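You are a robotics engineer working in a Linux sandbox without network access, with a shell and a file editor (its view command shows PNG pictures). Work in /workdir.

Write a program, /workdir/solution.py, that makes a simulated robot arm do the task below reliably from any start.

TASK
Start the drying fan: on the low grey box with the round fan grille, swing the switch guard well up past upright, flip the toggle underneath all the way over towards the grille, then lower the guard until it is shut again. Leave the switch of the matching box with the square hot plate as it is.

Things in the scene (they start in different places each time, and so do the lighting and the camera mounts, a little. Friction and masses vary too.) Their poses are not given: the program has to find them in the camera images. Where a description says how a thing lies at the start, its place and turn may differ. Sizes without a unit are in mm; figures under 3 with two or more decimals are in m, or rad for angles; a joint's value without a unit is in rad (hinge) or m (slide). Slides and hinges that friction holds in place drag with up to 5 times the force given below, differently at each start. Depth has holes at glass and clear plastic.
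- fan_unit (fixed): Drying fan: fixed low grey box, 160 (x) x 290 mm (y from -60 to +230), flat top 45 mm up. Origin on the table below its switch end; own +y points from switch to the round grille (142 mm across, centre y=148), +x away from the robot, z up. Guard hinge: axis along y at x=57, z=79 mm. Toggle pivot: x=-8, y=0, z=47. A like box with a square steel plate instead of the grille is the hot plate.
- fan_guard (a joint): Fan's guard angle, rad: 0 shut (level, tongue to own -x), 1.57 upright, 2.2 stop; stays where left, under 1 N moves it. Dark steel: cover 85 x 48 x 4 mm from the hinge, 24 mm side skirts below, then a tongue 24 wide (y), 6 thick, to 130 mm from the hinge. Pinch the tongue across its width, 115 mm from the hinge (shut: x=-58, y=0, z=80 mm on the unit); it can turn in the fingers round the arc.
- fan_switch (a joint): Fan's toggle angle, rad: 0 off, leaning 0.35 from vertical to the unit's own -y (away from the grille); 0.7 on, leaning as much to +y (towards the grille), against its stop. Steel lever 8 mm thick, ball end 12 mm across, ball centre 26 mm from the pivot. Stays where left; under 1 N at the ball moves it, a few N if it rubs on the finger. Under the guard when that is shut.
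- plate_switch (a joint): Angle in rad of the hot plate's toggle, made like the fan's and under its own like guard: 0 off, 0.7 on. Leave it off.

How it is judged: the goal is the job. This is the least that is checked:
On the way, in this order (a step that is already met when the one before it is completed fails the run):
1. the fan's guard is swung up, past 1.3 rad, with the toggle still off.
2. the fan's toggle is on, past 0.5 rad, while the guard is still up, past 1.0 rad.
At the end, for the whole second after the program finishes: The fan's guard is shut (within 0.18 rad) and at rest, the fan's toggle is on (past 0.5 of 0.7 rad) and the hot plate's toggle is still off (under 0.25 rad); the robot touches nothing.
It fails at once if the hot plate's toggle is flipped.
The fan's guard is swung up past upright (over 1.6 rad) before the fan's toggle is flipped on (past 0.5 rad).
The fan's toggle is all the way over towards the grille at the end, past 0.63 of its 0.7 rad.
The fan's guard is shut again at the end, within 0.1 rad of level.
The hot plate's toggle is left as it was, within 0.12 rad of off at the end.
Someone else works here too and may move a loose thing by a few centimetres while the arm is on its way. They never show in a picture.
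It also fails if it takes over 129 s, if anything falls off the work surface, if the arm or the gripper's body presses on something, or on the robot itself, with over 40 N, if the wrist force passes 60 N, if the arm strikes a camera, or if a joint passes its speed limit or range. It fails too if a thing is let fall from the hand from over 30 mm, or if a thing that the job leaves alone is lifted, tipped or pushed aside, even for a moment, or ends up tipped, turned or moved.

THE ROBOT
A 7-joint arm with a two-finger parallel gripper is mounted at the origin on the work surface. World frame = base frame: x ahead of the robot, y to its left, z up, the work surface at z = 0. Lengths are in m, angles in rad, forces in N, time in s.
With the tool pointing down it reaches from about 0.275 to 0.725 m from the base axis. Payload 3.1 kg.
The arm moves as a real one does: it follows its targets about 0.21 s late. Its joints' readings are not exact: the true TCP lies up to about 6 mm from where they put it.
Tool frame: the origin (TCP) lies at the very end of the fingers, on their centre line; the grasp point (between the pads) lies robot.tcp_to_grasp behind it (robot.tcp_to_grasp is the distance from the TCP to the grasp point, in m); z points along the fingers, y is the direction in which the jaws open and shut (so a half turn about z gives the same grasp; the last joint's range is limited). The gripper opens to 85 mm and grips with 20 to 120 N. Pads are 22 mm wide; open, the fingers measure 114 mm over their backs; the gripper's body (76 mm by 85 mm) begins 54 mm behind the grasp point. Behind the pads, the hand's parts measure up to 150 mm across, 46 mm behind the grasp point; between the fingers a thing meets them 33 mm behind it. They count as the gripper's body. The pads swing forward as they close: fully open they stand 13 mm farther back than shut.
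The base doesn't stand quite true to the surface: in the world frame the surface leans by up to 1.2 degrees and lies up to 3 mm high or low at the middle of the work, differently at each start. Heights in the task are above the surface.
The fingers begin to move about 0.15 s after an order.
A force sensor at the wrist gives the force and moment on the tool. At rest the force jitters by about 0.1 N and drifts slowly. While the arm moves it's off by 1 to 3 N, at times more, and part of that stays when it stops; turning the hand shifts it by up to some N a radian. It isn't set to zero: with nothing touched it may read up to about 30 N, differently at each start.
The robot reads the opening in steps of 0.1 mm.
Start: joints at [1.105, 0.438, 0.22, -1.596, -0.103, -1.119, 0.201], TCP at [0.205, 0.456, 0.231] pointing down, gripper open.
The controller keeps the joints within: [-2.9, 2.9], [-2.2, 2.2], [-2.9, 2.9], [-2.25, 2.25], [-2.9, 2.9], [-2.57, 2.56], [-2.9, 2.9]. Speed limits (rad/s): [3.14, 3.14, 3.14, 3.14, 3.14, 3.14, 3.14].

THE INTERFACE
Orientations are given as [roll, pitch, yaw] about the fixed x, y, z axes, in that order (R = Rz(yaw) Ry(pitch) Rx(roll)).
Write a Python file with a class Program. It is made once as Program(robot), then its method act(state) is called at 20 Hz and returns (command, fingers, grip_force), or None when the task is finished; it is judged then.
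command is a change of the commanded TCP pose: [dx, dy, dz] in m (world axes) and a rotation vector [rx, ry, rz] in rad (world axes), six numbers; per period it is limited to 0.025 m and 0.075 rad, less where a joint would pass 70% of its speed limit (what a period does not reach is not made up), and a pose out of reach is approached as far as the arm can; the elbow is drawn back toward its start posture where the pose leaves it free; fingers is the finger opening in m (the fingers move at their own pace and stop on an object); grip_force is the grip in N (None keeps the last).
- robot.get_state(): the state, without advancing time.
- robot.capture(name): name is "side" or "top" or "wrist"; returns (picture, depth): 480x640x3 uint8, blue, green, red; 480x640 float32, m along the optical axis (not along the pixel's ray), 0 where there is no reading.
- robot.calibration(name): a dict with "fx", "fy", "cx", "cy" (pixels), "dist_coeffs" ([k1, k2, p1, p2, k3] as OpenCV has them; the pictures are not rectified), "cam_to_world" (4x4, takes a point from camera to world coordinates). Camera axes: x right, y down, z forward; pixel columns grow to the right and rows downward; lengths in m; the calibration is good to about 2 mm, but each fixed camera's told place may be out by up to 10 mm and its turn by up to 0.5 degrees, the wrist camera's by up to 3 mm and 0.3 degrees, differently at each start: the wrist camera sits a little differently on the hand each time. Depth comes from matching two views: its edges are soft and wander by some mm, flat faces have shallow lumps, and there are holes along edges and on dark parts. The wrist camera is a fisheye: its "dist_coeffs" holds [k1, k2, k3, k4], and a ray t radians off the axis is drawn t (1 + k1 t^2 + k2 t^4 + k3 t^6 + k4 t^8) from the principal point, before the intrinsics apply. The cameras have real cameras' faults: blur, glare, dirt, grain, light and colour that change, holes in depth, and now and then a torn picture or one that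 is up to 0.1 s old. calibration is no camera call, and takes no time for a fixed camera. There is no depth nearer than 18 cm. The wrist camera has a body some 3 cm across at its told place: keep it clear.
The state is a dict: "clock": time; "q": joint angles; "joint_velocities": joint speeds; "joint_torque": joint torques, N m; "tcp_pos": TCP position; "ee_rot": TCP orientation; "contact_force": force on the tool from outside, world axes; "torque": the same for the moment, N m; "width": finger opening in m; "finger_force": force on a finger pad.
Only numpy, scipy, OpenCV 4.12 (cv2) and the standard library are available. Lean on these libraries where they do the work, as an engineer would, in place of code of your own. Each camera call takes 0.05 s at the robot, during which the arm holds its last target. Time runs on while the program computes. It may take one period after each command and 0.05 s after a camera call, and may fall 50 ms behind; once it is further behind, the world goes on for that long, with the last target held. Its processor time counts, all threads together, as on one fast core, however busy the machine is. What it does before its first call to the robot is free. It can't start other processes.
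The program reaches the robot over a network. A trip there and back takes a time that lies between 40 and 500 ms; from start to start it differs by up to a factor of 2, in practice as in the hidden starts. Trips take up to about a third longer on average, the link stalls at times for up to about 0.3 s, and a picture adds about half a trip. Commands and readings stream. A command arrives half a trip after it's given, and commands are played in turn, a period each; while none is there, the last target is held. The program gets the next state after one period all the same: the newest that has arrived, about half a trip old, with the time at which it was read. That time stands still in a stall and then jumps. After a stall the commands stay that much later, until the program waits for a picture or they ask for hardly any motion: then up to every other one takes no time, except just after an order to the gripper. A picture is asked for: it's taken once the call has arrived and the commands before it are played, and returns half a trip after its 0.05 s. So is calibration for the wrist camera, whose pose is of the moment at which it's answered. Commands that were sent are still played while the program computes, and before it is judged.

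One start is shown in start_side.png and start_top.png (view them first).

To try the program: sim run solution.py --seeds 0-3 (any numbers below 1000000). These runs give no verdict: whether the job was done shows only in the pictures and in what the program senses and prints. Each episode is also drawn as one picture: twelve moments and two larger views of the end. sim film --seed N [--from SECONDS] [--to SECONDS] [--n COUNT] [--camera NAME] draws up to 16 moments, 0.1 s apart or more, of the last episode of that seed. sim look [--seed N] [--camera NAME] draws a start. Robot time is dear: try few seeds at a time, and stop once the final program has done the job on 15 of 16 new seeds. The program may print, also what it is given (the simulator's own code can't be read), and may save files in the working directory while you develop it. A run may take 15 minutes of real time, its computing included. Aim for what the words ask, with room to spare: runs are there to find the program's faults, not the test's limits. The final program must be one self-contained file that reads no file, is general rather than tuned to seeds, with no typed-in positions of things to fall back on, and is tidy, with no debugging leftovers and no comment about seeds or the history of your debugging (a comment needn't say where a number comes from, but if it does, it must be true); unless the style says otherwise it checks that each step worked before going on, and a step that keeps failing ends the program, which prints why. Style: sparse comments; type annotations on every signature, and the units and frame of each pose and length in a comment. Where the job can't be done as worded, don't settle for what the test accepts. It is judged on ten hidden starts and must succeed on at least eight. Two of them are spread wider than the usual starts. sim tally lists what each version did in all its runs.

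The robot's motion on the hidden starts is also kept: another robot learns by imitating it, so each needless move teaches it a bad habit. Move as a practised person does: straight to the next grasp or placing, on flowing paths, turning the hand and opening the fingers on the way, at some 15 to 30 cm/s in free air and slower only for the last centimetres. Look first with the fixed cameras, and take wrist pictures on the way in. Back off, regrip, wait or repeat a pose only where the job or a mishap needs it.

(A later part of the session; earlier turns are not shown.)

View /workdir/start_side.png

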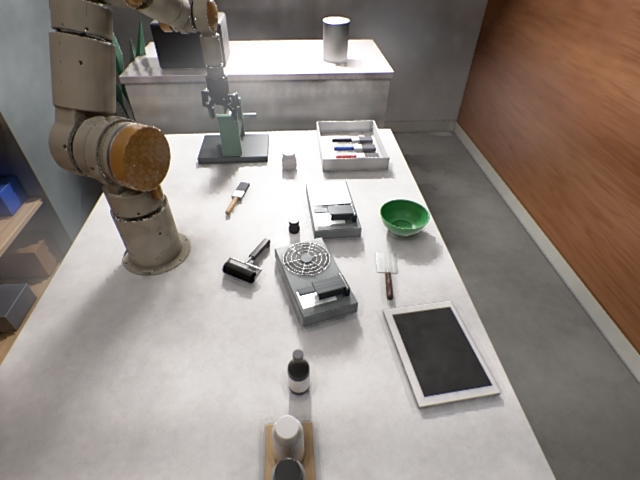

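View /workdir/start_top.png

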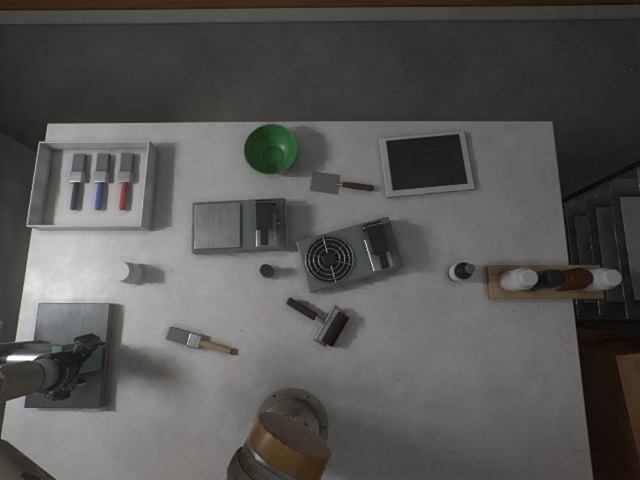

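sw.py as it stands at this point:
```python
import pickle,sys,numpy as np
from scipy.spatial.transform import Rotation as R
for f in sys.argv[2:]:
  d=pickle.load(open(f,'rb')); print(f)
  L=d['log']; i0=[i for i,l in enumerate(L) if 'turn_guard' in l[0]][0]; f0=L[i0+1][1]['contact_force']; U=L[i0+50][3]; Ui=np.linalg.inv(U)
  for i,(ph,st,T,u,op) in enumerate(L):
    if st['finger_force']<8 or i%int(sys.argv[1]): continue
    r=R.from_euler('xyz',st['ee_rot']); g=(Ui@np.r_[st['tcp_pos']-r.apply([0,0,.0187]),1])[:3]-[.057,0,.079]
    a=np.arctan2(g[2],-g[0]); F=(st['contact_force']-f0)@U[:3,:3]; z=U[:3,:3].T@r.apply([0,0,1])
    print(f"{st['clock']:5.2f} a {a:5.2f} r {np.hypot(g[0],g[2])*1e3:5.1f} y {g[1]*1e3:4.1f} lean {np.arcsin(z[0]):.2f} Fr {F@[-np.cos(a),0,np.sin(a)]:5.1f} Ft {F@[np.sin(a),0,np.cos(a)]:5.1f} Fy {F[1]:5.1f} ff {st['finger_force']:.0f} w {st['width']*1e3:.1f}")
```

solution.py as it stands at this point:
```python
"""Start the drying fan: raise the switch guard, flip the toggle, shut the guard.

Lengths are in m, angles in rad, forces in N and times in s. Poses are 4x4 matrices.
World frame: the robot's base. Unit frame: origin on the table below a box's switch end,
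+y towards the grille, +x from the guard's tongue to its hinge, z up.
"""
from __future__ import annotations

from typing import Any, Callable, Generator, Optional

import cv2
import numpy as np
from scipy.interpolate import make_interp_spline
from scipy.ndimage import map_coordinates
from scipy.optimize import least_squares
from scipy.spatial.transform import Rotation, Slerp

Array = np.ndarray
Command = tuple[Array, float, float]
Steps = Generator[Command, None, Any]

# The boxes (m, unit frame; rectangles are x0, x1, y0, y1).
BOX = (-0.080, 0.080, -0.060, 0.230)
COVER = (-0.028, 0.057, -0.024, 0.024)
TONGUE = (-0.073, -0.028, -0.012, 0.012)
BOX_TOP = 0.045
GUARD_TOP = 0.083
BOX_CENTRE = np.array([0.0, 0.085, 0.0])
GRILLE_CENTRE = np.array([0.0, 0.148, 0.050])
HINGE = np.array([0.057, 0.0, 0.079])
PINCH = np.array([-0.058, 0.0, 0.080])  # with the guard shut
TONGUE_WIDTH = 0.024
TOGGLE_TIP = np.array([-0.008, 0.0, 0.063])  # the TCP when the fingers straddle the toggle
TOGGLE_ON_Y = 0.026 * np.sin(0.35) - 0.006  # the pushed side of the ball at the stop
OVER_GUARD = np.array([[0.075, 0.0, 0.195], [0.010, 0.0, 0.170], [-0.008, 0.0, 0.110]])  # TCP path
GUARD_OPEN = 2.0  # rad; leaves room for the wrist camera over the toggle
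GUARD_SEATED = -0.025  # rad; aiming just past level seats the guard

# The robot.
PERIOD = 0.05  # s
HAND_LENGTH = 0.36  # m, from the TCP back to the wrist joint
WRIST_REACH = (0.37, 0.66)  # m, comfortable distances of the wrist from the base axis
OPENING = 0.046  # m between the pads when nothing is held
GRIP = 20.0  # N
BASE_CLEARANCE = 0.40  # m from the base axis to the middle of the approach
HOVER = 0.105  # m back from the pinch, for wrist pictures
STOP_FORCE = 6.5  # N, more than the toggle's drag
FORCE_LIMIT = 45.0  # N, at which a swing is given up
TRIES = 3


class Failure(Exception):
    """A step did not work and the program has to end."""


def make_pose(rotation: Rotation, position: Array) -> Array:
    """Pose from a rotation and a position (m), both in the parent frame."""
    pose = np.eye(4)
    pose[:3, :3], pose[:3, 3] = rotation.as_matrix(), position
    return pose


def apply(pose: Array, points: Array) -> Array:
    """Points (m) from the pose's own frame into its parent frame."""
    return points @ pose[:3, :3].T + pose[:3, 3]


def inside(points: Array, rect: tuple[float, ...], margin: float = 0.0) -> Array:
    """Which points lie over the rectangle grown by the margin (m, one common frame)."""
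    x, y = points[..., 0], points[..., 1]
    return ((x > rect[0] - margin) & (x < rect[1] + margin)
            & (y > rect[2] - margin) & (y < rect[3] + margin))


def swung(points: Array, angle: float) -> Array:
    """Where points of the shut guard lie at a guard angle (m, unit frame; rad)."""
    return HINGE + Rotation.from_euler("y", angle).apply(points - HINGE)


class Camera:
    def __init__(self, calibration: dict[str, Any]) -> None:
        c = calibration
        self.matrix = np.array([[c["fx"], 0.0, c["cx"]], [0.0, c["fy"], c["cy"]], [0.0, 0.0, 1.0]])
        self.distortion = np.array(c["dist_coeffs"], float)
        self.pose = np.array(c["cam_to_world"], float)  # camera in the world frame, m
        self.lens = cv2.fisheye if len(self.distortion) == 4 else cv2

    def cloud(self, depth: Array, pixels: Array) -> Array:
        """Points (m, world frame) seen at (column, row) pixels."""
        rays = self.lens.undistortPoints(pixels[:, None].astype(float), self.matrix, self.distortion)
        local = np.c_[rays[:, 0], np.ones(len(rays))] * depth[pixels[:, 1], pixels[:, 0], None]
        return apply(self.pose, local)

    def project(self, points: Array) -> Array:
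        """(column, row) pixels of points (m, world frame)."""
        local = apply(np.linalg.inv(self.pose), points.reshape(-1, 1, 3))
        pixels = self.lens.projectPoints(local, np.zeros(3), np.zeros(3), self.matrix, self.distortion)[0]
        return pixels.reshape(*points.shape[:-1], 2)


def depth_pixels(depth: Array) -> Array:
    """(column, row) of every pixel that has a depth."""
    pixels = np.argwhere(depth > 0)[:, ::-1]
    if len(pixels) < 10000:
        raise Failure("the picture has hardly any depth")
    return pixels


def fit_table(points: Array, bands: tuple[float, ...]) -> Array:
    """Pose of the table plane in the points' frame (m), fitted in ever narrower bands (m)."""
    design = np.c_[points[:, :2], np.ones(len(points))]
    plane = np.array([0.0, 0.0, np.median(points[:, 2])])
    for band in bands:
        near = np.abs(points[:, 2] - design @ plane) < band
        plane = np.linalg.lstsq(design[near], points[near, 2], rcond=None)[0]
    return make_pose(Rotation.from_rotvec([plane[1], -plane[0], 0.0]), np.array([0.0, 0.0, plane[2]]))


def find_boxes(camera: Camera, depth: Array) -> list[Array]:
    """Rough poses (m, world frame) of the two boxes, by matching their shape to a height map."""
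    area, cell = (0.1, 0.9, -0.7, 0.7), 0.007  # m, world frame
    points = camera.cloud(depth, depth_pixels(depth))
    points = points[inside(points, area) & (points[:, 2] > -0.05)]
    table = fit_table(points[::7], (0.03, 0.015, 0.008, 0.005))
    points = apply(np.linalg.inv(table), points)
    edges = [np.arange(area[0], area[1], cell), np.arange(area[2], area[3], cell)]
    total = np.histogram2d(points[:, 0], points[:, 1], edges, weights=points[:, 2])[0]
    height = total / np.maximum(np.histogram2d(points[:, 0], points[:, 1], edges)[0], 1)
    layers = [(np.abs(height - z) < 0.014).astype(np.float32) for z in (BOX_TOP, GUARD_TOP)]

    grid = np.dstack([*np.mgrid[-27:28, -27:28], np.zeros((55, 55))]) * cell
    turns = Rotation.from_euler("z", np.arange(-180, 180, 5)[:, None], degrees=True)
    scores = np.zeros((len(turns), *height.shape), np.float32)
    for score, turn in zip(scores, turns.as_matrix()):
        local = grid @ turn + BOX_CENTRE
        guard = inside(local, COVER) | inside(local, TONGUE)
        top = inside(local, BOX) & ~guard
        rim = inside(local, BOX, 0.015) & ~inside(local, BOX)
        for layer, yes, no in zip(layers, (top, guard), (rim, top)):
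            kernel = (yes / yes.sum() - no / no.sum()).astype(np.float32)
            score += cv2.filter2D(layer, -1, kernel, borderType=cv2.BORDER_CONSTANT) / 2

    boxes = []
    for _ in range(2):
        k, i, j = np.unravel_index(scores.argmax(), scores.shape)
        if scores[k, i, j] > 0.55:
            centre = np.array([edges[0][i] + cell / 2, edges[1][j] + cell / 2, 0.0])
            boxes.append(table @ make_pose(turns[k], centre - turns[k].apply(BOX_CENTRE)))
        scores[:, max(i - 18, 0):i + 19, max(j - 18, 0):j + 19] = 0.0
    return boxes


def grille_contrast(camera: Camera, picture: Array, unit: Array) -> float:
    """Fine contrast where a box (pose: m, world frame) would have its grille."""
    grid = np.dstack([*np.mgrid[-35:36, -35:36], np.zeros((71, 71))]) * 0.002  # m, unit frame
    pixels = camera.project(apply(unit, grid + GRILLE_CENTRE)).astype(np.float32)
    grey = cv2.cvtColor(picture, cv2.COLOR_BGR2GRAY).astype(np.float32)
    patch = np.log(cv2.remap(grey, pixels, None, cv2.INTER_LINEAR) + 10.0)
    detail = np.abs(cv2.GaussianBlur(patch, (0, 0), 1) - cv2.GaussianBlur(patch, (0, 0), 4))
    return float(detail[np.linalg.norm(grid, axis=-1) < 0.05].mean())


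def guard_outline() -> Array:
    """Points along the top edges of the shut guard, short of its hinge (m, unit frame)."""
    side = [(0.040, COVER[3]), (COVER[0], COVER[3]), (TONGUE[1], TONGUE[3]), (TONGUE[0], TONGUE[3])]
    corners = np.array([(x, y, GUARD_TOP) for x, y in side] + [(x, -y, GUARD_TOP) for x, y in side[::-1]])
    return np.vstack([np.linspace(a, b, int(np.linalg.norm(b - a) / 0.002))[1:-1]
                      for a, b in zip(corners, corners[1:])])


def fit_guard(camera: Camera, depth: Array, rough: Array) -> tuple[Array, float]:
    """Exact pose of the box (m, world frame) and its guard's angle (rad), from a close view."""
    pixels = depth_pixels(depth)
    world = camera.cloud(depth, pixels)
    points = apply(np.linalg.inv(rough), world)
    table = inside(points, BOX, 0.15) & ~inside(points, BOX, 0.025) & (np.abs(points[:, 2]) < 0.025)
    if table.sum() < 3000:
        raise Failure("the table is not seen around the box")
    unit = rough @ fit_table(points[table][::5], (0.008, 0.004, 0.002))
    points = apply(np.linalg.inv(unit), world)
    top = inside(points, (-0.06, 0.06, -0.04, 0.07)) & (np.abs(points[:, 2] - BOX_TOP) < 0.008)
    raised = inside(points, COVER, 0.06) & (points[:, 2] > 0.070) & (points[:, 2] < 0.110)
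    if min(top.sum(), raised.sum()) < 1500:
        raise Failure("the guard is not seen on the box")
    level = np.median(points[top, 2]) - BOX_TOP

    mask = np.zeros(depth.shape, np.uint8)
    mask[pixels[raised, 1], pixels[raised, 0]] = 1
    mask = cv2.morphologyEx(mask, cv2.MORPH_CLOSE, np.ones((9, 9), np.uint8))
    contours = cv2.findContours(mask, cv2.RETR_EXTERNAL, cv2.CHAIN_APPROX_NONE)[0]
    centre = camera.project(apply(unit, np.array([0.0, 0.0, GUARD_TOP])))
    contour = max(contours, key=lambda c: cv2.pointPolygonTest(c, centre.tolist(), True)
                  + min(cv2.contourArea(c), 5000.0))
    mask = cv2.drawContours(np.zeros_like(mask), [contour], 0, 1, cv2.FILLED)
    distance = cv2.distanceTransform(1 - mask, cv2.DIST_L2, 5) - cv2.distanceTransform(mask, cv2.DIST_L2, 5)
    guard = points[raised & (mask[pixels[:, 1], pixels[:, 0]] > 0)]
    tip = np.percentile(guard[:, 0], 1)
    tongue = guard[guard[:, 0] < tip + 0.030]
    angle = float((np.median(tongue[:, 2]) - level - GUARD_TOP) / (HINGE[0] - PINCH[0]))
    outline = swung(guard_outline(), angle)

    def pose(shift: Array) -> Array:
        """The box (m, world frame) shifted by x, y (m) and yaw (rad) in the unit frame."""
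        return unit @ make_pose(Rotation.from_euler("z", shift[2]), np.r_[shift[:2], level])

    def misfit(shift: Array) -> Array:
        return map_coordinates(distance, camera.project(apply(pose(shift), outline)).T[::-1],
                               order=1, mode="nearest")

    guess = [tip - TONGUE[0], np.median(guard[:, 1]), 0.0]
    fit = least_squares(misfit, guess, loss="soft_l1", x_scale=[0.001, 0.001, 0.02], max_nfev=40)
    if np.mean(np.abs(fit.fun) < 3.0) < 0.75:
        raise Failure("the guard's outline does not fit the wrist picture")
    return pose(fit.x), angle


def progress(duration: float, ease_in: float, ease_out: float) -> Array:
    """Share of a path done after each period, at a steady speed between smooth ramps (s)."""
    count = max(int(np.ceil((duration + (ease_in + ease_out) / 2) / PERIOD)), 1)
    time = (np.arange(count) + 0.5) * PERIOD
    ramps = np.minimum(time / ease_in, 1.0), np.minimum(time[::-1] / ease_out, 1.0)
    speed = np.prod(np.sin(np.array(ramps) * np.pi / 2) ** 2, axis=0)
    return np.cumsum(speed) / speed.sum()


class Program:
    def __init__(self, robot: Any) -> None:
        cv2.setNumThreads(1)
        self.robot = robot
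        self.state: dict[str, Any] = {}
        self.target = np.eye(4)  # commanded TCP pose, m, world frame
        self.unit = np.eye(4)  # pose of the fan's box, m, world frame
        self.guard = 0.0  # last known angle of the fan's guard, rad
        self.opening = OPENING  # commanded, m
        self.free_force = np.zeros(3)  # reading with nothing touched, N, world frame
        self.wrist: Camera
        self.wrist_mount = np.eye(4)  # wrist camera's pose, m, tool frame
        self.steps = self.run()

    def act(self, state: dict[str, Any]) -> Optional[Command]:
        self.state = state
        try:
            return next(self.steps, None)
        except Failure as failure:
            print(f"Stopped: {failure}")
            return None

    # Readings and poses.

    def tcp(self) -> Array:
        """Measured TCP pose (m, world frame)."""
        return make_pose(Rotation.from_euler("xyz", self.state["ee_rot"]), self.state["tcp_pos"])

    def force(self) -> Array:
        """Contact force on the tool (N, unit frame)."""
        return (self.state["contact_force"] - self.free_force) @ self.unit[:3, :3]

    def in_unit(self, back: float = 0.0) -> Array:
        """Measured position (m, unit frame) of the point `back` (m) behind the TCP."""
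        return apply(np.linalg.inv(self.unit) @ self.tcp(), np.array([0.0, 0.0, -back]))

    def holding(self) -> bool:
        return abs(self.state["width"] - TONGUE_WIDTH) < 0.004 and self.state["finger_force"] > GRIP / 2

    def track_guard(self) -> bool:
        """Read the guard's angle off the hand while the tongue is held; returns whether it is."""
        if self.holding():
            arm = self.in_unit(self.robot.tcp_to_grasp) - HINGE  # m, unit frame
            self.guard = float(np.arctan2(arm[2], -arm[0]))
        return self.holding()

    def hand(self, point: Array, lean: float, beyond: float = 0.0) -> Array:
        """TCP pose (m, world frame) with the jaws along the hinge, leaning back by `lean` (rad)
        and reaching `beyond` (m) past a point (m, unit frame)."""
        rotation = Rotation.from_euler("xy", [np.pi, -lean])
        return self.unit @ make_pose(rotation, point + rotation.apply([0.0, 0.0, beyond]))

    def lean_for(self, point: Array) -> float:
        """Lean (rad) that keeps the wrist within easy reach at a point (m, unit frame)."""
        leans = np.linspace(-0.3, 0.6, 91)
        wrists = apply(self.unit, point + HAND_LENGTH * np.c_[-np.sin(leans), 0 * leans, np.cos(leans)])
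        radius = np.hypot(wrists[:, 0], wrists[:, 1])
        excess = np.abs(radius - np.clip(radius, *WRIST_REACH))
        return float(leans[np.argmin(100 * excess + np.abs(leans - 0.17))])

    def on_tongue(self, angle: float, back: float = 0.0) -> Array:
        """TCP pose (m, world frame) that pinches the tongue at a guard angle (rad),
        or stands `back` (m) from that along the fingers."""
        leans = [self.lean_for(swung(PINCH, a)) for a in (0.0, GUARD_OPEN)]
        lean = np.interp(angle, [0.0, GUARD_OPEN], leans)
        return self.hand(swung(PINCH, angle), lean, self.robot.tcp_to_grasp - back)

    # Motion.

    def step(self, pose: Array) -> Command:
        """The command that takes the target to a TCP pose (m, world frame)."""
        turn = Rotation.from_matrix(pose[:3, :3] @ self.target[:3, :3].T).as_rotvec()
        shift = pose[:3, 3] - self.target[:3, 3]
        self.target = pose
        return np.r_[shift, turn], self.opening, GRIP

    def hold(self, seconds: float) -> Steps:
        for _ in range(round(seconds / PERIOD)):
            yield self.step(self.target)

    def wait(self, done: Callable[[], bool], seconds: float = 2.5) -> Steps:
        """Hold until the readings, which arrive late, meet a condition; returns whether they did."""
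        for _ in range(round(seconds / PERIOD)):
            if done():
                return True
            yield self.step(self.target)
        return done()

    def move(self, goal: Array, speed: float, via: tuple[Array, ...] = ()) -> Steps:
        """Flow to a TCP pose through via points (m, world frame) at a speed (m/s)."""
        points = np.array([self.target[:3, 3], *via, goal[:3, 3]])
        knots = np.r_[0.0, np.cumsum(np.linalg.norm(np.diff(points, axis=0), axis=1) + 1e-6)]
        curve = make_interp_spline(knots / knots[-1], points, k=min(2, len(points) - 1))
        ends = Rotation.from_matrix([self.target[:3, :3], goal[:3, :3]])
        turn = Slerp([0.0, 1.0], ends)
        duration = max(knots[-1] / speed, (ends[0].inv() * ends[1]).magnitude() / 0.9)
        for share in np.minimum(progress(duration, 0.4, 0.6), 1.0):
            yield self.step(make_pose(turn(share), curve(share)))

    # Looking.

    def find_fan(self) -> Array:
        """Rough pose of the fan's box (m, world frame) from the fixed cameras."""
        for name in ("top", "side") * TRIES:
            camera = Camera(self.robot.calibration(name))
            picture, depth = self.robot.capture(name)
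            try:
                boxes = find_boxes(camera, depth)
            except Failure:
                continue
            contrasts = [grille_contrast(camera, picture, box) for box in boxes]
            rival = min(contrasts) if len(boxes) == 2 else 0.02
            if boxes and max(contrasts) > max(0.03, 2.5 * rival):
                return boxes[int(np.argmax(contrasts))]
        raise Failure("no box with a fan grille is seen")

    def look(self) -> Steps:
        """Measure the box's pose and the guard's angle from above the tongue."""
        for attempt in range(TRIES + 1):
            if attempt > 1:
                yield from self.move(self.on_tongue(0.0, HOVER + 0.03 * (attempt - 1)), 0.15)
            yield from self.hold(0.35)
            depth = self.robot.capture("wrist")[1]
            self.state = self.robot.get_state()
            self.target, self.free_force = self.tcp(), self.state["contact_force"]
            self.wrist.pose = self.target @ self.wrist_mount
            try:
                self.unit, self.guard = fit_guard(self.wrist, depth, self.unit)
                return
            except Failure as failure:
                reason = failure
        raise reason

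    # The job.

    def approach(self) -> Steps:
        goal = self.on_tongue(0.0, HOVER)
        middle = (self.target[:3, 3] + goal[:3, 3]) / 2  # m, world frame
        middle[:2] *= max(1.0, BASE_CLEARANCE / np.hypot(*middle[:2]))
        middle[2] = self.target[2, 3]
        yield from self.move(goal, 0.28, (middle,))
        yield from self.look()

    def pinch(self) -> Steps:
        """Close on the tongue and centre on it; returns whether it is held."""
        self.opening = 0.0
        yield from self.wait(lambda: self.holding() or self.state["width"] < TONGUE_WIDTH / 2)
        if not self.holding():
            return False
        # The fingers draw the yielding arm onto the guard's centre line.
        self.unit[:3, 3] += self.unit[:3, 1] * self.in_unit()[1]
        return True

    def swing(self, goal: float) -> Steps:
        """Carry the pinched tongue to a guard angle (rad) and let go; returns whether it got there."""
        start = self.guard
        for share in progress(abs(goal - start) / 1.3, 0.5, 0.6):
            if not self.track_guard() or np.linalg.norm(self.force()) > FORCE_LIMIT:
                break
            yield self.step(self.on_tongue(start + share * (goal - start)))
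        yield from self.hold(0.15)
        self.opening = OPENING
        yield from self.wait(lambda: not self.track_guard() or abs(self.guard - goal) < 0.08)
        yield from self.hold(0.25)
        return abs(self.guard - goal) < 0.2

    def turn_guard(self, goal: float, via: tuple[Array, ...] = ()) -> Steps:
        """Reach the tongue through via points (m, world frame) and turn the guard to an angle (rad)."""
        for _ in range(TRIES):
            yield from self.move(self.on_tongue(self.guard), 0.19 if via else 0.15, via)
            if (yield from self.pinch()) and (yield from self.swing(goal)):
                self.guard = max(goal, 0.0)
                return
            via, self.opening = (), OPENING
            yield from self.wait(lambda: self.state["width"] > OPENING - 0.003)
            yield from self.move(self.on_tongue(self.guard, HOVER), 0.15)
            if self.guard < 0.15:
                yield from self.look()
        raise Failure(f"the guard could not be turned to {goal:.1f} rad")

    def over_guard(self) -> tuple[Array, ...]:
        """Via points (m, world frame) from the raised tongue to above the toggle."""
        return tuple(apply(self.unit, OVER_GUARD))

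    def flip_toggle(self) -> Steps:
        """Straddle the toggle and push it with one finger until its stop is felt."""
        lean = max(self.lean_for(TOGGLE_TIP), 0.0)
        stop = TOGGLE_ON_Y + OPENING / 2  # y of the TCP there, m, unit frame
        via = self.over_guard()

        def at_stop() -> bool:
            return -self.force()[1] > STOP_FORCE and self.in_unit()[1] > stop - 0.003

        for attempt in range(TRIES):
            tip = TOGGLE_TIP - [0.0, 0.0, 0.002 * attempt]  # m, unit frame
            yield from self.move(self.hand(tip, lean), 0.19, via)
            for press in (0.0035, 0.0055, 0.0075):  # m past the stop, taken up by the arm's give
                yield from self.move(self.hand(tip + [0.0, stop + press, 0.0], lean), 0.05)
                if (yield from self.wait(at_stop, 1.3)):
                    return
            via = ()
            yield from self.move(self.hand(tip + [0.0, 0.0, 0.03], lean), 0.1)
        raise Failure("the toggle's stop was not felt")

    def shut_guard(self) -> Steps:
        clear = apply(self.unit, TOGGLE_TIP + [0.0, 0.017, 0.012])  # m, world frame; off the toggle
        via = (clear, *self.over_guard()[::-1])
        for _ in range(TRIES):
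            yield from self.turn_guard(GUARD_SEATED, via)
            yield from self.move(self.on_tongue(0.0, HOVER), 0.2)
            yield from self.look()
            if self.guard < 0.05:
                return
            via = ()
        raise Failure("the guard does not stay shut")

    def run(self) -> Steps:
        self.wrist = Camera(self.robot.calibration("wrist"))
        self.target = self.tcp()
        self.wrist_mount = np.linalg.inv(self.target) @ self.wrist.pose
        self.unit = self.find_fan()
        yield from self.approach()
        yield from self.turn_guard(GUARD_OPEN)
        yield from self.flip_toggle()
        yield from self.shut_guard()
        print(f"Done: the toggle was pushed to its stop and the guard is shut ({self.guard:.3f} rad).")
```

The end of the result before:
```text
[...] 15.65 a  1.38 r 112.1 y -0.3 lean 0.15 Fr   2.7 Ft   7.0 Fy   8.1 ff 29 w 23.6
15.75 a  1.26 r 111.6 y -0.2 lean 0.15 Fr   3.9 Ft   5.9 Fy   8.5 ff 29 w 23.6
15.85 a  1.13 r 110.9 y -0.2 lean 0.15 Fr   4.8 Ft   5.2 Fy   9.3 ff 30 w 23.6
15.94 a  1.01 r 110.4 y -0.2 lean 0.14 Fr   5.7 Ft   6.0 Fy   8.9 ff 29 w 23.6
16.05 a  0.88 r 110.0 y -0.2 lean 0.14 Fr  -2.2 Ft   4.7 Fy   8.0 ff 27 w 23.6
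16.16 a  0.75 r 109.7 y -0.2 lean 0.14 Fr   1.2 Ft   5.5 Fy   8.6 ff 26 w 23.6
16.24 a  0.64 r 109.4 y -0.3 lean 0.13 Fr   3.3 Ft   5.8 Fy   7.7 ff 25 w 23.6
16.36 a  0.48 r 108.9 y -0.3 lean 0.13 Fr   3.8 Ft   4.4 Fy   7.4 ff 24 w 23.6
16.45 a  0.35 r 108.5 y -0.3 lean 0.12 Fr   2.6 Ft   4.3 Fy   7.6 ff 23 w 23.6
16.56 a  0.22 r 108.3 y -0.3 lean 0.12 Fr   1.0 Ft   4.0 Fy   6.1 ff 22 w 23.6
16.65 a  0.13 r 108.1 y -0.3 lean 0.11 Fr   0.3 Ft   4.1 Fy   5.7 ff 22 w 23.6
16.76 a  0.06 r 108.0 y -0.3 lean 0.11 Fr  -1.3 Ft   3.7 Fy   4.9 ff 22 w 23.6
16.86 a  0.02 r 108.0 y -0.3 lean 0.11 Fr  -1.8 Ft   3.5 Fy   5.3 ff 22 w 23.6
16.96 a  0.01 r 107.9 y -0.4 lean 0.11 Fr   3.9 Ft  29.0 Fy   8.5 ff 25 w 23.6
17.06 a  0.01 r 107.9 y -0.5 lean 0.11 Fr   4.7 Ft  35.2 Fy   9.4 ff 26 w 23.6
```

```bash
cd /workdir; cat solution.py wrap.py > dbg.py; cat >> dbg.py <<'E'
def _pinch(self):
    for w in (0.025,0.0242,0.0238,0.0234,0.023,0.0225,0.022,0.021,0.019):
        self.opening=w
        yield from self.hold(1.0 if w==0.025 else 0.35)
    yield from self.hold(0.8)
    self.opening=OPENING
    yield from self.hold(0.3)
    raise Failure('probe')
Program.pinch=_pinch
E
sim run dbg.py --seeds 5; python3 - <<'E'
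import pickle,glob
d=pickle.load(open(sorted(glob.glob('/workdir/data/r_*'))[-1],'rb'))
for ph,st,T,u,op in d['log'][-105::2]: print(op,round(st['width'],5),round(st['finger_force'],1),st['contact_force'].round(1))
E
```

```text
seed 5: ran (12.09 s, 0.16 s of it while the program computed)
  peaks (forces smoothed over 0.04 s; joint_speed as a share of its limit): {'wrist_N': 10.17, 'joint_speed': 0.13}
  printed:
    Stopped: probe
    /workdir/data/r_1799217522.199.pkl
seed 5 drawn, picture: /workdir/pics/film_17_5.png
1 run
0.046 0.04605 0.0 [  6.7 -20.3  -2.2]
0.046 0.04605 0.0 [  5.9 -20.3  -3. ]
0.046 0.04605 0.0 [  6.1 -19.9  -4.2]
0.025 0.04605 0.0 [  6.  -20.5  -4.7]
0.025 0.04605 0.0 [  6.4 -20.5  -4.1]
0.025 0.04605 0.0 [  6.  -20.7  -4.3]
0.025 0.04605 0.0 [  6.1 -20.1  -4. ]
0.025 0.04605 0.0 [  6.4 -21.1  -3.1]
0.025 0.04605 0.0 [  5.8 -20.6  -3.7]
0.025 0.04541 0.0 [  6.4 -20.6  -3.8]
0.025 0.03393 0.0 [  6.2 -20.6  -3.7]
0.025 0.02503 3.9 [  3.8 -12.7  -2.5]
0.025 0.02503 3.9 [  5.4 -13.   -3.4]
0.0242 0.02503 3.6 [  5.2 -13.1  -2.5]
0.0242 0.02503 3.6 [  6.  -13.1  -2.5]
0.0242 0.02503 3.6 [  6.1 -13.2  -2.5]
0.0242 0.02503 3.7 [  6.5 -13.5  -2.4]
0.0238 0.02503 3.8 [  6.9 -13.1  -2.6]
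0.0238 0.02503 3.8 [  6.8 -13.   -2.6]
0.0238 0.02503 3.9 [  7.  -12.8  -2.6]
0.0234 0.02425 4.5 [  6.6 -11.8  -2.5]
0.0234 0.02425 4.5 [  7.2 -12.1  -2.1]
0.0234 0.02425 4.5 [  7.2 -11.9  -2.5]
0.0234 0.02386 5.3 [  7.7 -11.9  -2.5]
0.023 0.02386 5.4 [  7.7 -11.4  -2.3]
0.023 0.02386 5.5 [  7.9 -11.2  -2.3]
0.023 0.02386 5.5 [  8.1 -11.1  -2.5]
0.0225 0.02374 15.2 [  8.1 -11.1  -2.3]
0.0225 0.02374 15.2 [  8.1 -11.1  -2. ]
0.0225 0.02374 15.2 [  8.2 -10.8  -1.7]
0.0225 0.02361 20.3 [  8.5 -11.1  -3.1]
0.022 0.02361 20.3 [  8.4 -11.   -3.2]
0.022 0.02361 20.3 [  8.5 -11.   -3.2]
0.022 0.02361 20.3 [  8.5 -11.   -3. ]
0.021 0.02361 20.3 [  8.5 -11.   -3.1]
0.021 0.02361 20.3 [  8.5 -11.   -3.1]
0.021 0.02361 20.3 [  8.7 -11.   -3.1]
0.021 0.02361 20.3 [  8.5 -11.   -3.2]
0.019 0.02361 20.3 [  8.3 -10.9  -3. ]
0.019 0.02361 20.3 [  8.5 -11.   -3.2]
0.019 0.02361 20.3 [  8.4 -11.   -3.1]
0.019 0.02361 20.3 [  8.5 -11.   -3. ]
0.019 0.02361 20.3 [  8.6 -11.   -3. ]
0.019 0.02361 20.3 [  8.5 -11.   -3. ]
0.019 0.02361 20.3 [  8.4 -10.9  -3.1]
0.019 0.02361 20.3 [  8.6 -11.1  -3. ]
0.019 0.02361 20.3 [  8.6 -11.1  -3.1]
0.019 0.02361 20.3 [  8.4 -10.9  -3.1]
0.019 0.02361 20.3 [  8.7 -11.1  -3. ]
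0.046 0.02361 20.3 [  8.5 -11.   -3.2]
0.046 0.02361 20.3 [  8.7 -11.   -3. ]
0.046 0.02361 20.2 [  8.4 -10.9  -3.1]
0.046 0.02361 20.2 [  8.6 -11.   -3. ]
```

```bash
cd /workdir; python3 - <<'E'
s=open('solution.py').read()
def rep(a,b):
    global s
    assert s.count(a)==1,a
    s=s.replace(a,b)
rep('''        self.opening = 0.0
        yield from self.wait(''','''        # Meeting the tongue slowly keeps the grip light enough for it to turn between the pads.
        for gap in (0.004, 0.004, 0.004, 0.002, 0.001, 0.0004, 0.0, -0.0004, -0.0008, -TONGUE_WIDTH):
            self.opening = TONGUE_WIDTH + gap  # m
            yield self.step(self.target)
        yield from self.wait(''')
rep('''            yield self.step(self.on_tongue(start + share * (goal - start)))
''','''            angle = start + share * (goal - start)
            creep = TONGUE_CREEP * np.clip(angle - start, -1.0, 1.0)
            yield self.step(self.on_tongue(angle, outward=creep))
''')
rep("angle: float, back: float = 0.0) -> Array:","angle: float, back: float = 0.0, outward: float = 0.0) -> Array:")
rep('''or stands `back` (m) from that along the fingers."""''','''moved `back` (m) along the fingers and `outward` (m) from the hinge."""''')
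rep("self.hand(swung(PINCH, angle), lean,","self.hand(swung(PINCH - [outward, 0.0, 0.0], angle), lean,")
rep('''GUARD_SEATED = -0.025  # rad; aiming just past level seats the guard
''','''TONGUE_CREEP = 0.003  # m that the pads roll out along the tongue going up, and in coming down
''')
rep("self.turn_guard(GUARD_SEATED, via)","self.turn_guard(0.0, via)")
rep("self.guard = max(goal, 0.0)","self.guard = goal")
open('solution.py','w').write(s)
E
cat solution.py wrap.py > dbg.py; sim run dbg.py --seeds 3,5 ; python3 sw.py 3 $(ls data/r_* | tail -2)
```

```text
seed 3: ran (21.12 s, 0.22 s of it while the program computed)
  peaks (forces smoothed over 0.04 s; joint_speed as a share of its limit): {'wrist_N': 16.29, 'joint_speed': 0.2}
  printed:
    Done: the toggle was pushed to its stop and the guard is shut (0.021 rad).
    /workdir/data/r_1799217605.513.pkl
seed 5: ran (21.62 s, 0.16 s of it while the program computed)
  peaks (forces smoothed over 0.04 s; joint_speed as a share of its limit): {'wrist_N': 26.7, 'joint_speed': 0.21}
  printed:
    Done: the toggle was pushed to its stop and the guard is shut (0.020 rad).
    /workdir/data/r_1799217606.822.pkl
seed 3 drawn, picture: /workdir/pics/film_19_3.png
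seed 5 drawn, picture: /workdir/pics/film_19_5.png
2 run
data/r_1799217605.513.pkl
 6.01 a  0.01 r 114.7 y  0.0 lean 0.10 Fr  -0.0 Ft   1.7 Fy   1.5 ff 20 w 23.6
 6.16 a  0.01 r 114.7 y  0.0 lean 0.10 Fr  -0.4 Ft   1.8 Fy   1.2 ff 20 w 23.6
 6.31 a  0.01 r 114.7 y  0.0 lean 0.10 Fr  -0.5 Ft   2.1 Fy   1.4 ff 20 w 23.6
 6.46 a  0.01 r 114.7 y  0.0 lean 0.10 Fr  -0.7 Ft   1.9 Fy   1.4 ff 20 w 23.6
 6.60 a  0.01 r 114.7 y  0.0 lean 0.10 Fr  -0.7 Ft   2.0 Fy   1.5 ff 20 w 23.6
 6.75 a  0.03 r 114.7 y  0.1 lean 0.10 Fr  -7.3 Ft  -3.4 Fy  -0.3 ff 20 w 23.6
 6.91 a  0.14 r 115.2 y  0.2 lean 0.10 Fr -12.2 Ft  -4.0 Fy  -0.6 ff 20 w 23.6
 7.06 a  0.30 r 115.7 y  0.1 lean 0.11 Fr -10.0 Ft  -3.7 Fy   2.9 ff 20 w 23.6
 7.19 a  0.45 r 116.3 y  0.1 lean 0.11 Fr  -8.2 Ft  -4.4 Fy   2.6 ff 21 w 23.6
 7.32 a  0.60 r 116.9 y  0.1 lean 0.11 Fr  -7.1 Ft  -4.3 Fy   3.4 ff 21 w 23.6
 7.50 a  0.82 r 117.4 y  0.2 lean 0.12 Fr   0.8 Ft  -3.9 Fy   2.1 ff 22 w 23.6
 7.64 a  0.98 r 117.1 y  0.1 lean 0.12 Fr  12.0 Ft  -5.9 Fy   3.9 ff 23 w 23.6
 7.81 a  1.20 r 117.3 y  0.2 lean 0.14 Fr   0.3 Ft  -5.3 Fy   1.1 ff 22 w 23.6
 7.95 a  1.37 r 117.0 y  0.1 lean 0.14 Fr  13.1 Ft  -5.1 Fy   3.7 ff 24 w 23.6
 8.11 a  1.58 r 116.5 y -0.0 lean 0.15 Fr  13.4 Ft  -5.0 Fy   2.3 ff 25 w 23.6
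 8.25 a  1.76 r 116.1 y -0.1 lean 0.16 Fr  11.5 Ft  -5.1 Fy   2.8 ff 25 w 23.6
 8.41 a  1.90 r 115.9 y -0.2 lean 0.16 Fr  10.4 Ft  -5.2 Fy   1.3 ff 26 w 23.6
 8.54 a  1.96 r 115.8 y -0.2 lean 0.17 Fr   9.5 Ft  -4.8 Fy   1.5 ff 26 w 23.6
 8.71 a  1.98 r 115.7 y -0.2 lean 0.17 Fr   8.4 Ft  -4.9 Fy   1.6 ff 26 w 23.6
14.71 a  2.01 r 115.7 y -0.1 lean 0.17 Fr   0.6 Ft  -2.1 Fy   0.8 ff 11 w 23.9
14.85 a  2.01 r 115.7 y -0.1 lean 0.17 Fr   0.7 Ft  -3.2 Fy   0.8 ff 20 w 23.7
14.99 a  2.02 r 115.7 y -0.2 lean 0.17 Fr   4.1 Ft  -4.4 Fy   1.2 ff 20 w 23.7
15.15 a  2.02 r 115.7 y -0.2 lean 0.17 Fr   7.6 Ft  -4.8 Fy   1.3 ff 21 w 23.7
15.31 a  2.03 r 115.7 y -0.2 lean 0.17 Fr   9.0 Ft  -4.8 Fy   1.5 ff 21 w 23.7
15.46 a  2.03 r 115.7 y -0.2 lean 0.17 Fr  12.7 Ft  -0.9 Fy   1.2 ff 21 w 23.7
15.61 a  1.98 r 115.4 y -0.2 lean 0.17 Fr   9.0 Ft   4.7 Fy   1.5 ff 20 w 23.7
15.75 a  1.86 r 114.5 y -0.3 lean 0.17 Fr   9.4 Ft   4.6 Fy   5.9 ff 21 w 23.7
15.90 a  1.69 r 113.1 y -0.4 lean 0.17 Fr   8.9 Ft   4.5 Fy   8.5 ff 21 w 23.7
16.05 a  1.50 r 111.6 y -0.3 lean 0.16 Fr   9.6 Ft   4.1 Fy   9.1 ff 22 w 23.7
16.21 a  1.29 r 109.9 y -0.3 lean 0.15 Fr  12.3 Ft   5.2 Fy   9.2 ff 23 w 23.7
16.36 a  1.09 r 108.5 y -0.3 lean 0.14 Fr  10.4 Ft   4.6 Fy   9.5 ff 23 w 23.7
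16.51 a  0.89 r 107.7 y -0.2 lean 0.14 Fr   1.0 Ft   4.2 Fy   8.6 ff 21 w 23.7
16.65 a  0.73 r 107.4 y -0.2 lean 0.14 Fr   3.5 Ft   4.7 Fy   8.6 ff 20 w 23.7
16.79 a  0.53 r 107.0 y -0.3 lean 0.13 Fr   3.7 Ft   4.3 Fy   8.8 ff 19 w 23.6
16.96 a  0.31 r 106.7 y -0.3 lean 0.12 Fr   3.0 Ft   4.6 Fy   7.8 ff 19 w 23.6
17.10 a  0.16 r 106.6 y -0.3 lean 0.11 Fr   1.2 Ft   3.9 Fy   6.8 ff 19 w 23.6
17.26 a  0.06 r 106.7 y -0.3 lean 0.11 Fr   0.4 Ft   2.8 Fy   5.6 ff 19 w 23.6
17.40 a  0.03 r 106.7 y -0.3 lean 0.11 Fr   0.1 Ft   3.4 Fy   6.0 ff 19 w 23.6
17.55 a  0.02 r 106.7 y -0.3 lean 0.11 Fr  -1.7 Ft   3.6 Fy   5.6 ff 19 w 23.6
data/r_1799217606.822.pkl
 6.45 a  0.10 r 115.0 y -0.1 lean 0.17 Fr   2.9 Ft   0.8 Fy   8.8 ff 16 w 23.7
 6.59 a  0.10 r 115.0 y -0.1 lean 0.17 Fr   2.9 Ft   1.4 Fy   9.1 ff 20 w 23.6
 6.75 a  0.09 r 114.9 y -0.2 lean 0.17 Fr   2.6 Ft   1.8 Fy   8.9 ff 20 w 23.6
 6.89 a  0.09 r 114.9 y -0.2 lean 0.17 Fr   2.7 Ft   2.1 Fy   9.5 ff 20 w 23.6
 7.04 a  0.09 r 114.9 y -0.1 lean 0.17 Fr   2.1 Ft   2.2 Fy   7.9 ff 20 w 23.6
 7.19 a  0.09 r 115.0 y  0.1 lean 0.17 Fr  -0.9 Ft   1.8 Fy   5.7 ff 20 w 23.6
 7.34 a  0.13 r 115.2 y  0.1 lean 0.17 Fr  -7.9 Ft  -3.1 Fy   5.4 ff 20 w 23.6
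 7.49 a  0.26 r 115.8 y -0.0 lean 0.17 Fr  -5.2 Ft  -3.1 Fy   6.0 ff 20 w 23.6
 7.65 a  0.43 r 116.5 y -0.0 lean 0.16 Fr   1.7 Ft  -3.6 Fy   5.3 ff 21 w 23.6
 7.80 a  0.61 r 116.9 y -0.0 lean 0.16 Fr  10.1 Ft  -3.7 Fy   5.3 ff 23 w 23.6
 7.92 a  0.76 r 116.9 y  0.0 lean 0.16 Fr  18.2 Ft  -5.0 Fy   4.5 ff 25 w 23.6
 8.09 a  0.98 r 116.5 y  0.2 lean 0.16 Fr  20.4 Ft  -5.7 Fy   1.7 ff 26 w 23.6
 8.24 a  1.21 r 117.3 y  0.2 lean 0.17 Fr   5.5 Ft  -4.9 Fy   1.8 ff 25 w 23.6
 8.39 a  1.41 r 117.6 y  0.2 lean 0.17 Fr  11.9 Ft  -5.0 Fy   0.4 ff 26 w 23.6
 8.55 a  1.62 r 117.8 y  0.3 lean 0.17 Fr  12.3 Ft  -4.7 Fy   1.5 ff 27 w 23.6
 8.70 a  1.80 r 117.9 y  0.3 lean 0.17 Fr  11.5 Ft  -3.5 Fy   1.1 ff 27 w 23.6
 8.84 a  1.92 r 117.9 y  0.2 lean 0.17 Fr  10.7 Ft  -4.1 Fy   2.5 ff 27 w 23.6
 9.00 a  1.98 r 118.0 y  0.2 lean 0.17 Fr   9.6 Ft  -4.2 Fy   2.5 ff 27 w 23.6
 9.15 a  2.00 r 118.0 y  0.3 lean 0.17 Fr   8.9 Ft  -4.3 Fy   2.6 ff 27 w 23.6
15.13 a  2.00 r 116.9 y  0.4 lean 0.17 Fr   0.3 Ft  -1.2 Fy  -0.3 ff 11 w 23.9
15.29 a  2.00 r 116.9 y  0.4 lean 0.17 Fr  -0.2 Ft  -2.2 Fy  -0.6 ff 20 w 23.7
15.43 a  2.01 r 117.0 y  0.4 lean 0.17 Fr  -0.6 Ft  -2.4 Fy  -0.7 ff 20 w 23.7
15.60 a  2.01 r 117.0 y  0.4 lean 0.17 Fr  -1.5 Ft  -2.9 Fy  -1.2 ff 20 w 23.7
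15.75 a  2.01 r 117.0 y  0.4 lean 0.17 Fr   1.8 Ft  -3.7 Fy  -1.5 ff 20 w 23.7
15.89 a  2.01 r 116.9 y  0.4 lean 0.17 Fr  11.2 Ft  -4.0 Fy  -1.1 ff 21 w 23.7
16.05 a  1.97 r 116.8 y  0.1 lean 0.18 Fr   6.7 Ft   4.4 Fy   4.2 ff 20 w 23.7
16.18 a  1.87 r 116.2 y  0.1 lean 0.18 Fr   7.5 Ft   4.1 Fy   3.4 ff 20 w 23.7
16.35 a  1.67 r 115.0 y  0.2 lean 0.18 Fr   9.3 Ft   3.6 Fy   1.6 ff 20 w 23.7
16.50 a  1.48 r 113.6 y  0.2 lean 0.18 Fr  11.1 Ft   3.9 Fy   0.7 ff 20 w 23.7
16.65 a  1.29 r 112.1 y  0.3 lean 0.18 Fr  14.2 Ft   3.0 Fy  -0.8 ff 21 w 23.7
16.80 a  1.09 r 110.4 y  0.3 lean 0.18 Fr  13.7 Ft   3.0 Fy  -1.4 ff 21 w 23.7
16.95 a  0.88 r 109.1 y  0.4 lean 0.18 Fr   4.5 Ft   3.7 Fy  -2.2 ff 21 w 23.7
17.09 a  0.73 r 109.0 y  0.4 lean 0.18 Fr  -6.2 Ft   5.4 Fy  -3.9 ff 20 w 23.7
17.24 a  0.52 r 108.6 y  0.6 lean 0.18 Fr  -3.1 Ft   3.7 Fy  -5.3 ff 20 w 23.7
17.38 a  0.34 r 108.1 y  0.6 lean 0.18 Fr  -1.3 Ft   3.4 Fy  -5.1 ff 20 w 23.6
17.53 a  0.18 r 107.8 y  0.6 lean 0.18 Fr  -3.3 Ft   2.5 Fy  -5.1 ff 20 w 23.6
17.70 a  0.08 r 107.6 y  0.7 lean 0.18 Fr  -4.0 Ft   1.8 Fy  -5.1 ff 20 w 23.6
17.84 a  0.05 r 107.6 y  0.7 lean 0.18 Fr  -2.5 Ft   2.1 Fy  -4.7 ff 20 w 23.6
17.99 a  0.05 r 107.6 y  0.6 lean 0.18 Fr  -2.8 Ft   2.4 Fy  -3.8 ff 20 w 23.6
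```

```bash
cd /workdir; python3 - <<'E'
s=open('solution.py').read()
def rep(a,b):
    global s
    assert s.count(a)==1,a
    s=s.replace(a,b)
rep("np.clip(angle - start, -1.0, 1.0)","np.clip(angle - start, 0.0, 1.0)")
rep('''TONGUE_CREEP = 0.003  # m that the pads roll out along the tongue going up, and in coming down
''','''GUARD_SEATED = -0.012  # rad; aiming just past level seats the guard
TONGUE_CREEP = 0.003  # m by which the rising arc widens, as the pads roll along the tongue
''')
rep("self.turn_guard(0.0, via)","self.turn_guard(GUARD_SEATED, via)")
rep("self.guard = goal","self.guard = max(goal, 0.0)")
open('solution.py','w').write(s)
E
cat > summ.py <<'E'
import pickle,sys,numpy as np,itertools
from scipy.spatial.transform import Rotation as R
np.set_printoptions(precision=1,suppress=True,linewidth=220)
for f in sys.argv[1:]:
  d=pickle.load(open(f,'rb')); L=d['log']
  i0=[i for i,l in enumerate(L) if 'turn_guard' in l[0]][0]; f0=L[i0+1][1]['contact_force']
  it=[i for i,l in enumerate(L) if 'flip' in l[0]]; U=L[it[0]][3]; Ui=np.linalg.inv(U)
  P=np.array([(Ui@np.r_[l[1]['tcp_pos'],1])[:3] for l in L])*1e3; F=np.array([(l[1]['contact_force']-f0)@U[:3,:3] for l in L]); Q=np.array([l[1]['q'] for l in L])
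  ff=np.array([l[1]['finger_force'] for l in L]); N=np.linalg.norm(F,axis=1)
  k=it[-1]-15+np.argmin(F[it[-1]-15:it[-1]+20,1]); k0=k
  while F[k0,1]<-3.5: k0-=1
  free=[i for i in range(i0,len(L)) if ff[i]==0 and ff[max(i-2,0):i+3].max()==0 and not k-20<i<k+20]
  print(f[-12:-4],'unit',(U[:3,3]*1e3),'yaw',round(np.degrees(np.arctan2(U[1,0],U[0,0]))),'rough err',(Ui@L[2][3])[:3,3]*1e3,'dy',round((Ui@L[i0+1][3])[1,3]*1e3,1),'caps',len(d['cap']),'q4',Q[:,3].min().round(2),Q[:,3].max().round(2))
  print('    stop',P[k],F[k],'onset y',P[k0,1].round(1),'| Fmax up',N[i0:it[0]+15].max().round(),'down',N[k+25:].max().round(),'free',N[free].max().round(1),'|',' '.join(f"{p.split('/')[-1]}:{len(list(g))}" for p,g in itertools.groupby(l[0] for l in L)))
E
cat solution.py wrap.py > dbg.py; sim run dbg.py --seeds 6-13 | grep -v drawn; python3 summ.py $(ls data/r_* | tail -8)
```

```text
seed 6: ran (24.33 s, 0.29 s of it while the program computed)
  peaks (forces smoothed over 0.04 s; joint_speed as a share of its limit): {'wrist_N': 15.86, 'joint_speed': 0.23}
  printed:
    Done: the toggle was pushed to its stop and the guard is shut (0.043 rad).
    /workdir/data/r_1799217667.738.pkl
seed 7: ran (29.44 s, 0.34 s of it while the program computed)
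  peaks (forces smoothed over 0.04 s; joint_speed as a share of its limit): {'wrist_N': 16.83, 'joint_speed': 0.23}
  printed:
    Done: the toggle was pushed to its stop and the guard is shut (-0.002 rad).
    /workdir/data/r_1799217675.160.pkl
seed 8: ran (27.37 s, 0.32 s of it while the program computed)
  peaks (forces smoothed over 0.04 s; joint_speed as a share of its limit): {'wrist_N': 18.78, 'joint_speed': 0.27}
  printed:
    Done: the toggle was pushed to its stop and the guard is shut (-0.003 rad).
    /workdir/data/r_1799217674.892.pkl
seed 9: ran (21.41 s, 0.38 s of it while the program computed)
  peaks (forces smoothed over 0.04 s; joint_speed as a share of its limit): {'wrist_N': 18.69, 'joint_speed': 0.24}
  printed:
    Done: the toggle was pushed to its stop and the guard is shut (0.024 rad).
    /workdir/data/r_1799217666.784.pkl
seed 10: ran (22.24 s, 0.32 s of it while the program computed)
  peaks (forces smoothed over 0.04 s; joint_speed as a share of its limit): {'wrist_N': 19.67, 'joint_speed': 0.25}
  printed:
    Done: the toggle was pushed to its stop and the guard is shut (0.049 rad).
    /workdir/data/r_1799217701.718.pkl
seed 11: ran (23.25 s, 0.33 s of it while the program computed)
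  peaks (forces smoothed over 0.04 s; joint_speed as a share of its limit): {'wrist_N': 22.63, 'joint_speed': 0.24}
  printed:
    Done: the toggle was pushed to its stop and the guard is shut (0.044 rad).
    /workdir/data/r_1799217703.688.pkl
seed 12: ran (22.52 s, 0.26 s of it while the program computed)
  peaks (forces smoothed over 0.04 s; joint_speed as a share of its limit): {'wrist_N': 13.72, 'joint_speed': 0.23}
  printed:
    Done: the toggle was pushed to its stop and the guard is shut (0.038 rad).
    /workdir/data/r_1799217709.275.pkl
seed 13: ran (20.38 s, 0.32 s of it while the program computed)
  peaks (forces smoothed over 0.04 s; joint_speed as a share of its limit): {'wrist_N': 18.63, 'joint_speed': 0.22}
  printed:
    Done: the toggle was pushed to its stop and the guard is shut (0.025 rad).
    /workdir/data/r_1799217708.007.pkl
8 run
7666.784 unit [502.2 276.4  -6.4] yaw 25 rough err [16.6 -0.2  5.9] dy -2.3 caps 3 q4 -1.86 -1.18
    stop [-7.5 26.7 63.4] [ 2.5 -9.6 -4.7] onset y 26.1 | Fmax up 13.0 down 19.0 free 1.8 | move:34 hold:7 move:25 pinch:10 wait:10 swing:42 hold:3 wait:4 hold:5 move:56 wait:9 move:35 pinch:10 wait:10 swing:42 hold:3 wait:6 hold:5 move:21 hold:7 :1
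7667.738 unit [ 482.2 -313.1   -1.7] yaw 12 rough err [ -2.6 -11.8   5.5] dy 0.4 caps 3 q4 -1.88 -1.21
    stop [-7.5 26.4 65. ] [  0.3 -10.5  -9.3] onset y 25.5 | Fmax up 16.0 down 15.0 free 2.4 | move:71 hold:7 move:25 pinch:10 wait:12 swing:42 hold:3 wait:8 hold:5 move:56 wait:11 move:35 pinch:10 wait:12 swing:42 hold:3 wait:10 hold:5 move:21 hold:7 :1
7674.892 unit [ 344.  -380.1   -2.8] yaw -33 rough err [ 12.1 -10.    8.6] dy -0.1 caps 4 q4 -2.03 -1.42
    stop [-8.1 26.7 64.6] [  3.9 -12.2  -8. ] onset y 26.1 | Fmax up 20.0 down 18.0 free 1.9 | move:73 hold:7 move:25 pinch:10 wait:8 swing:42 hold:3 wait:3 hold:5 move:56 wait:6 move:35 pinch:10 wait:8 swing:42 hold:3 wait:4 hold:5 move:21 hold:7 move:23 pinch:10 wait:8 swing:13 hold:8 move:21 hold:7 :1
7675.160 unit [ 515.8 -216.    -6.1] yaw -10 rough err [ 8.7 -9.8  4. ] dy -0.3 caps 4 q4 -1.91 -1.26
    stop [-8.1 26.  63.8] [  4.1 -13.8  -5.8] onset y 24.4 | Fmax up 11.0 down 17.0 free 2.1 | move:63 hold:7 move:24 pinch:10 wait:13 swing:41 hold:3 wait:7 hold:5 move:56 wait:12 move:35 pinch:10 wait:13 swing:42 hold:3 wait:9 hold:5 move:21 hold:7 move:24 pinch:10 wait:12 swing:12 hold:8 move:21 hold:7 :1
7701.718 unit [ 439.  -309.6   -6.2] yaw -15 rough err [ 7.9 -5.   3.8] dy 1.1 caps 3 q4 -1.93 -1.32
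    stop [-9.  25.2 63.5] [  3.2 -17.8  -7.3] onset y 21.1 | Fmax up 12.0 down 12.0 free 2.0 | move:68 hold:7 move:24 pinch:10 wait:9 swing:41 hold:3 wait:4 hold:5 move:56 wait:5 move:35 pinch:10 wait:9 swing:42 hold:3 wait:5 hold:5 move:21 hold:7 :1
7703.688 unit [ 457.8 -369.6   -8.8] yaw -11 rough err [-4.1 -5.5 11.2] dy -1.4 caps 3 q4 -1.89 -1.18
    stop [-8.7 26.1 64.4] [  0.9 -12.9  -6.6] onset y 23.1 | Fmax up 24.0 down 11.0 free 2.0 | move:72 hold:7 move:26 pinch:10 wait:10 swing:42 hold:3 wait:5 hold:5 move:56 wait:7 move:35 pinch:10 wait:10 swing:42 hold:3 wait:6 hold:5 move:21 hold:7 :1
7708.007 unit [522.4 187.4  -2.2] yaw 3 rough err [15.8 10.6  8.4] dy -3.5 caps 3 q4 -1.9 -1.26
    stop [-7.9 26.9 64. ] [ 2.6 -7.5 -2.3] onset y 26.0 | Fmax up 20.0 down 14.0 free 1.8 | move:38 hold:7 move:25 pinch:10 wait:8 swing:41 hold:3 wait:2 hold:5 move:56 wait:9 move:35 pinch:10 wait:7 swing:42 hold:3 wait:4 hold:5 move:21 hold:7 :1
7709.275 unit [564.6  41.2  -2.7] yaw 0 rough err [7.8 3.3 3.4] dy -1.2 caps 3 q4 -1.91 -1.25
    stop [-7.8 26.7 64. ] [ 1.4 -9.7 -2. ] onset y 24.4 | Fmax up 15.0 down 13.0 free 2.0 | move:47 hold:7 move:24 pinch:10 wait:11 swing:41 hold:3 wait:6 hold:5 move:56 wait:10 move:35 pinch:10 wait:11 swing:42 hold:3 wait:8 hold:5 move:21 hold:7 :1
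```

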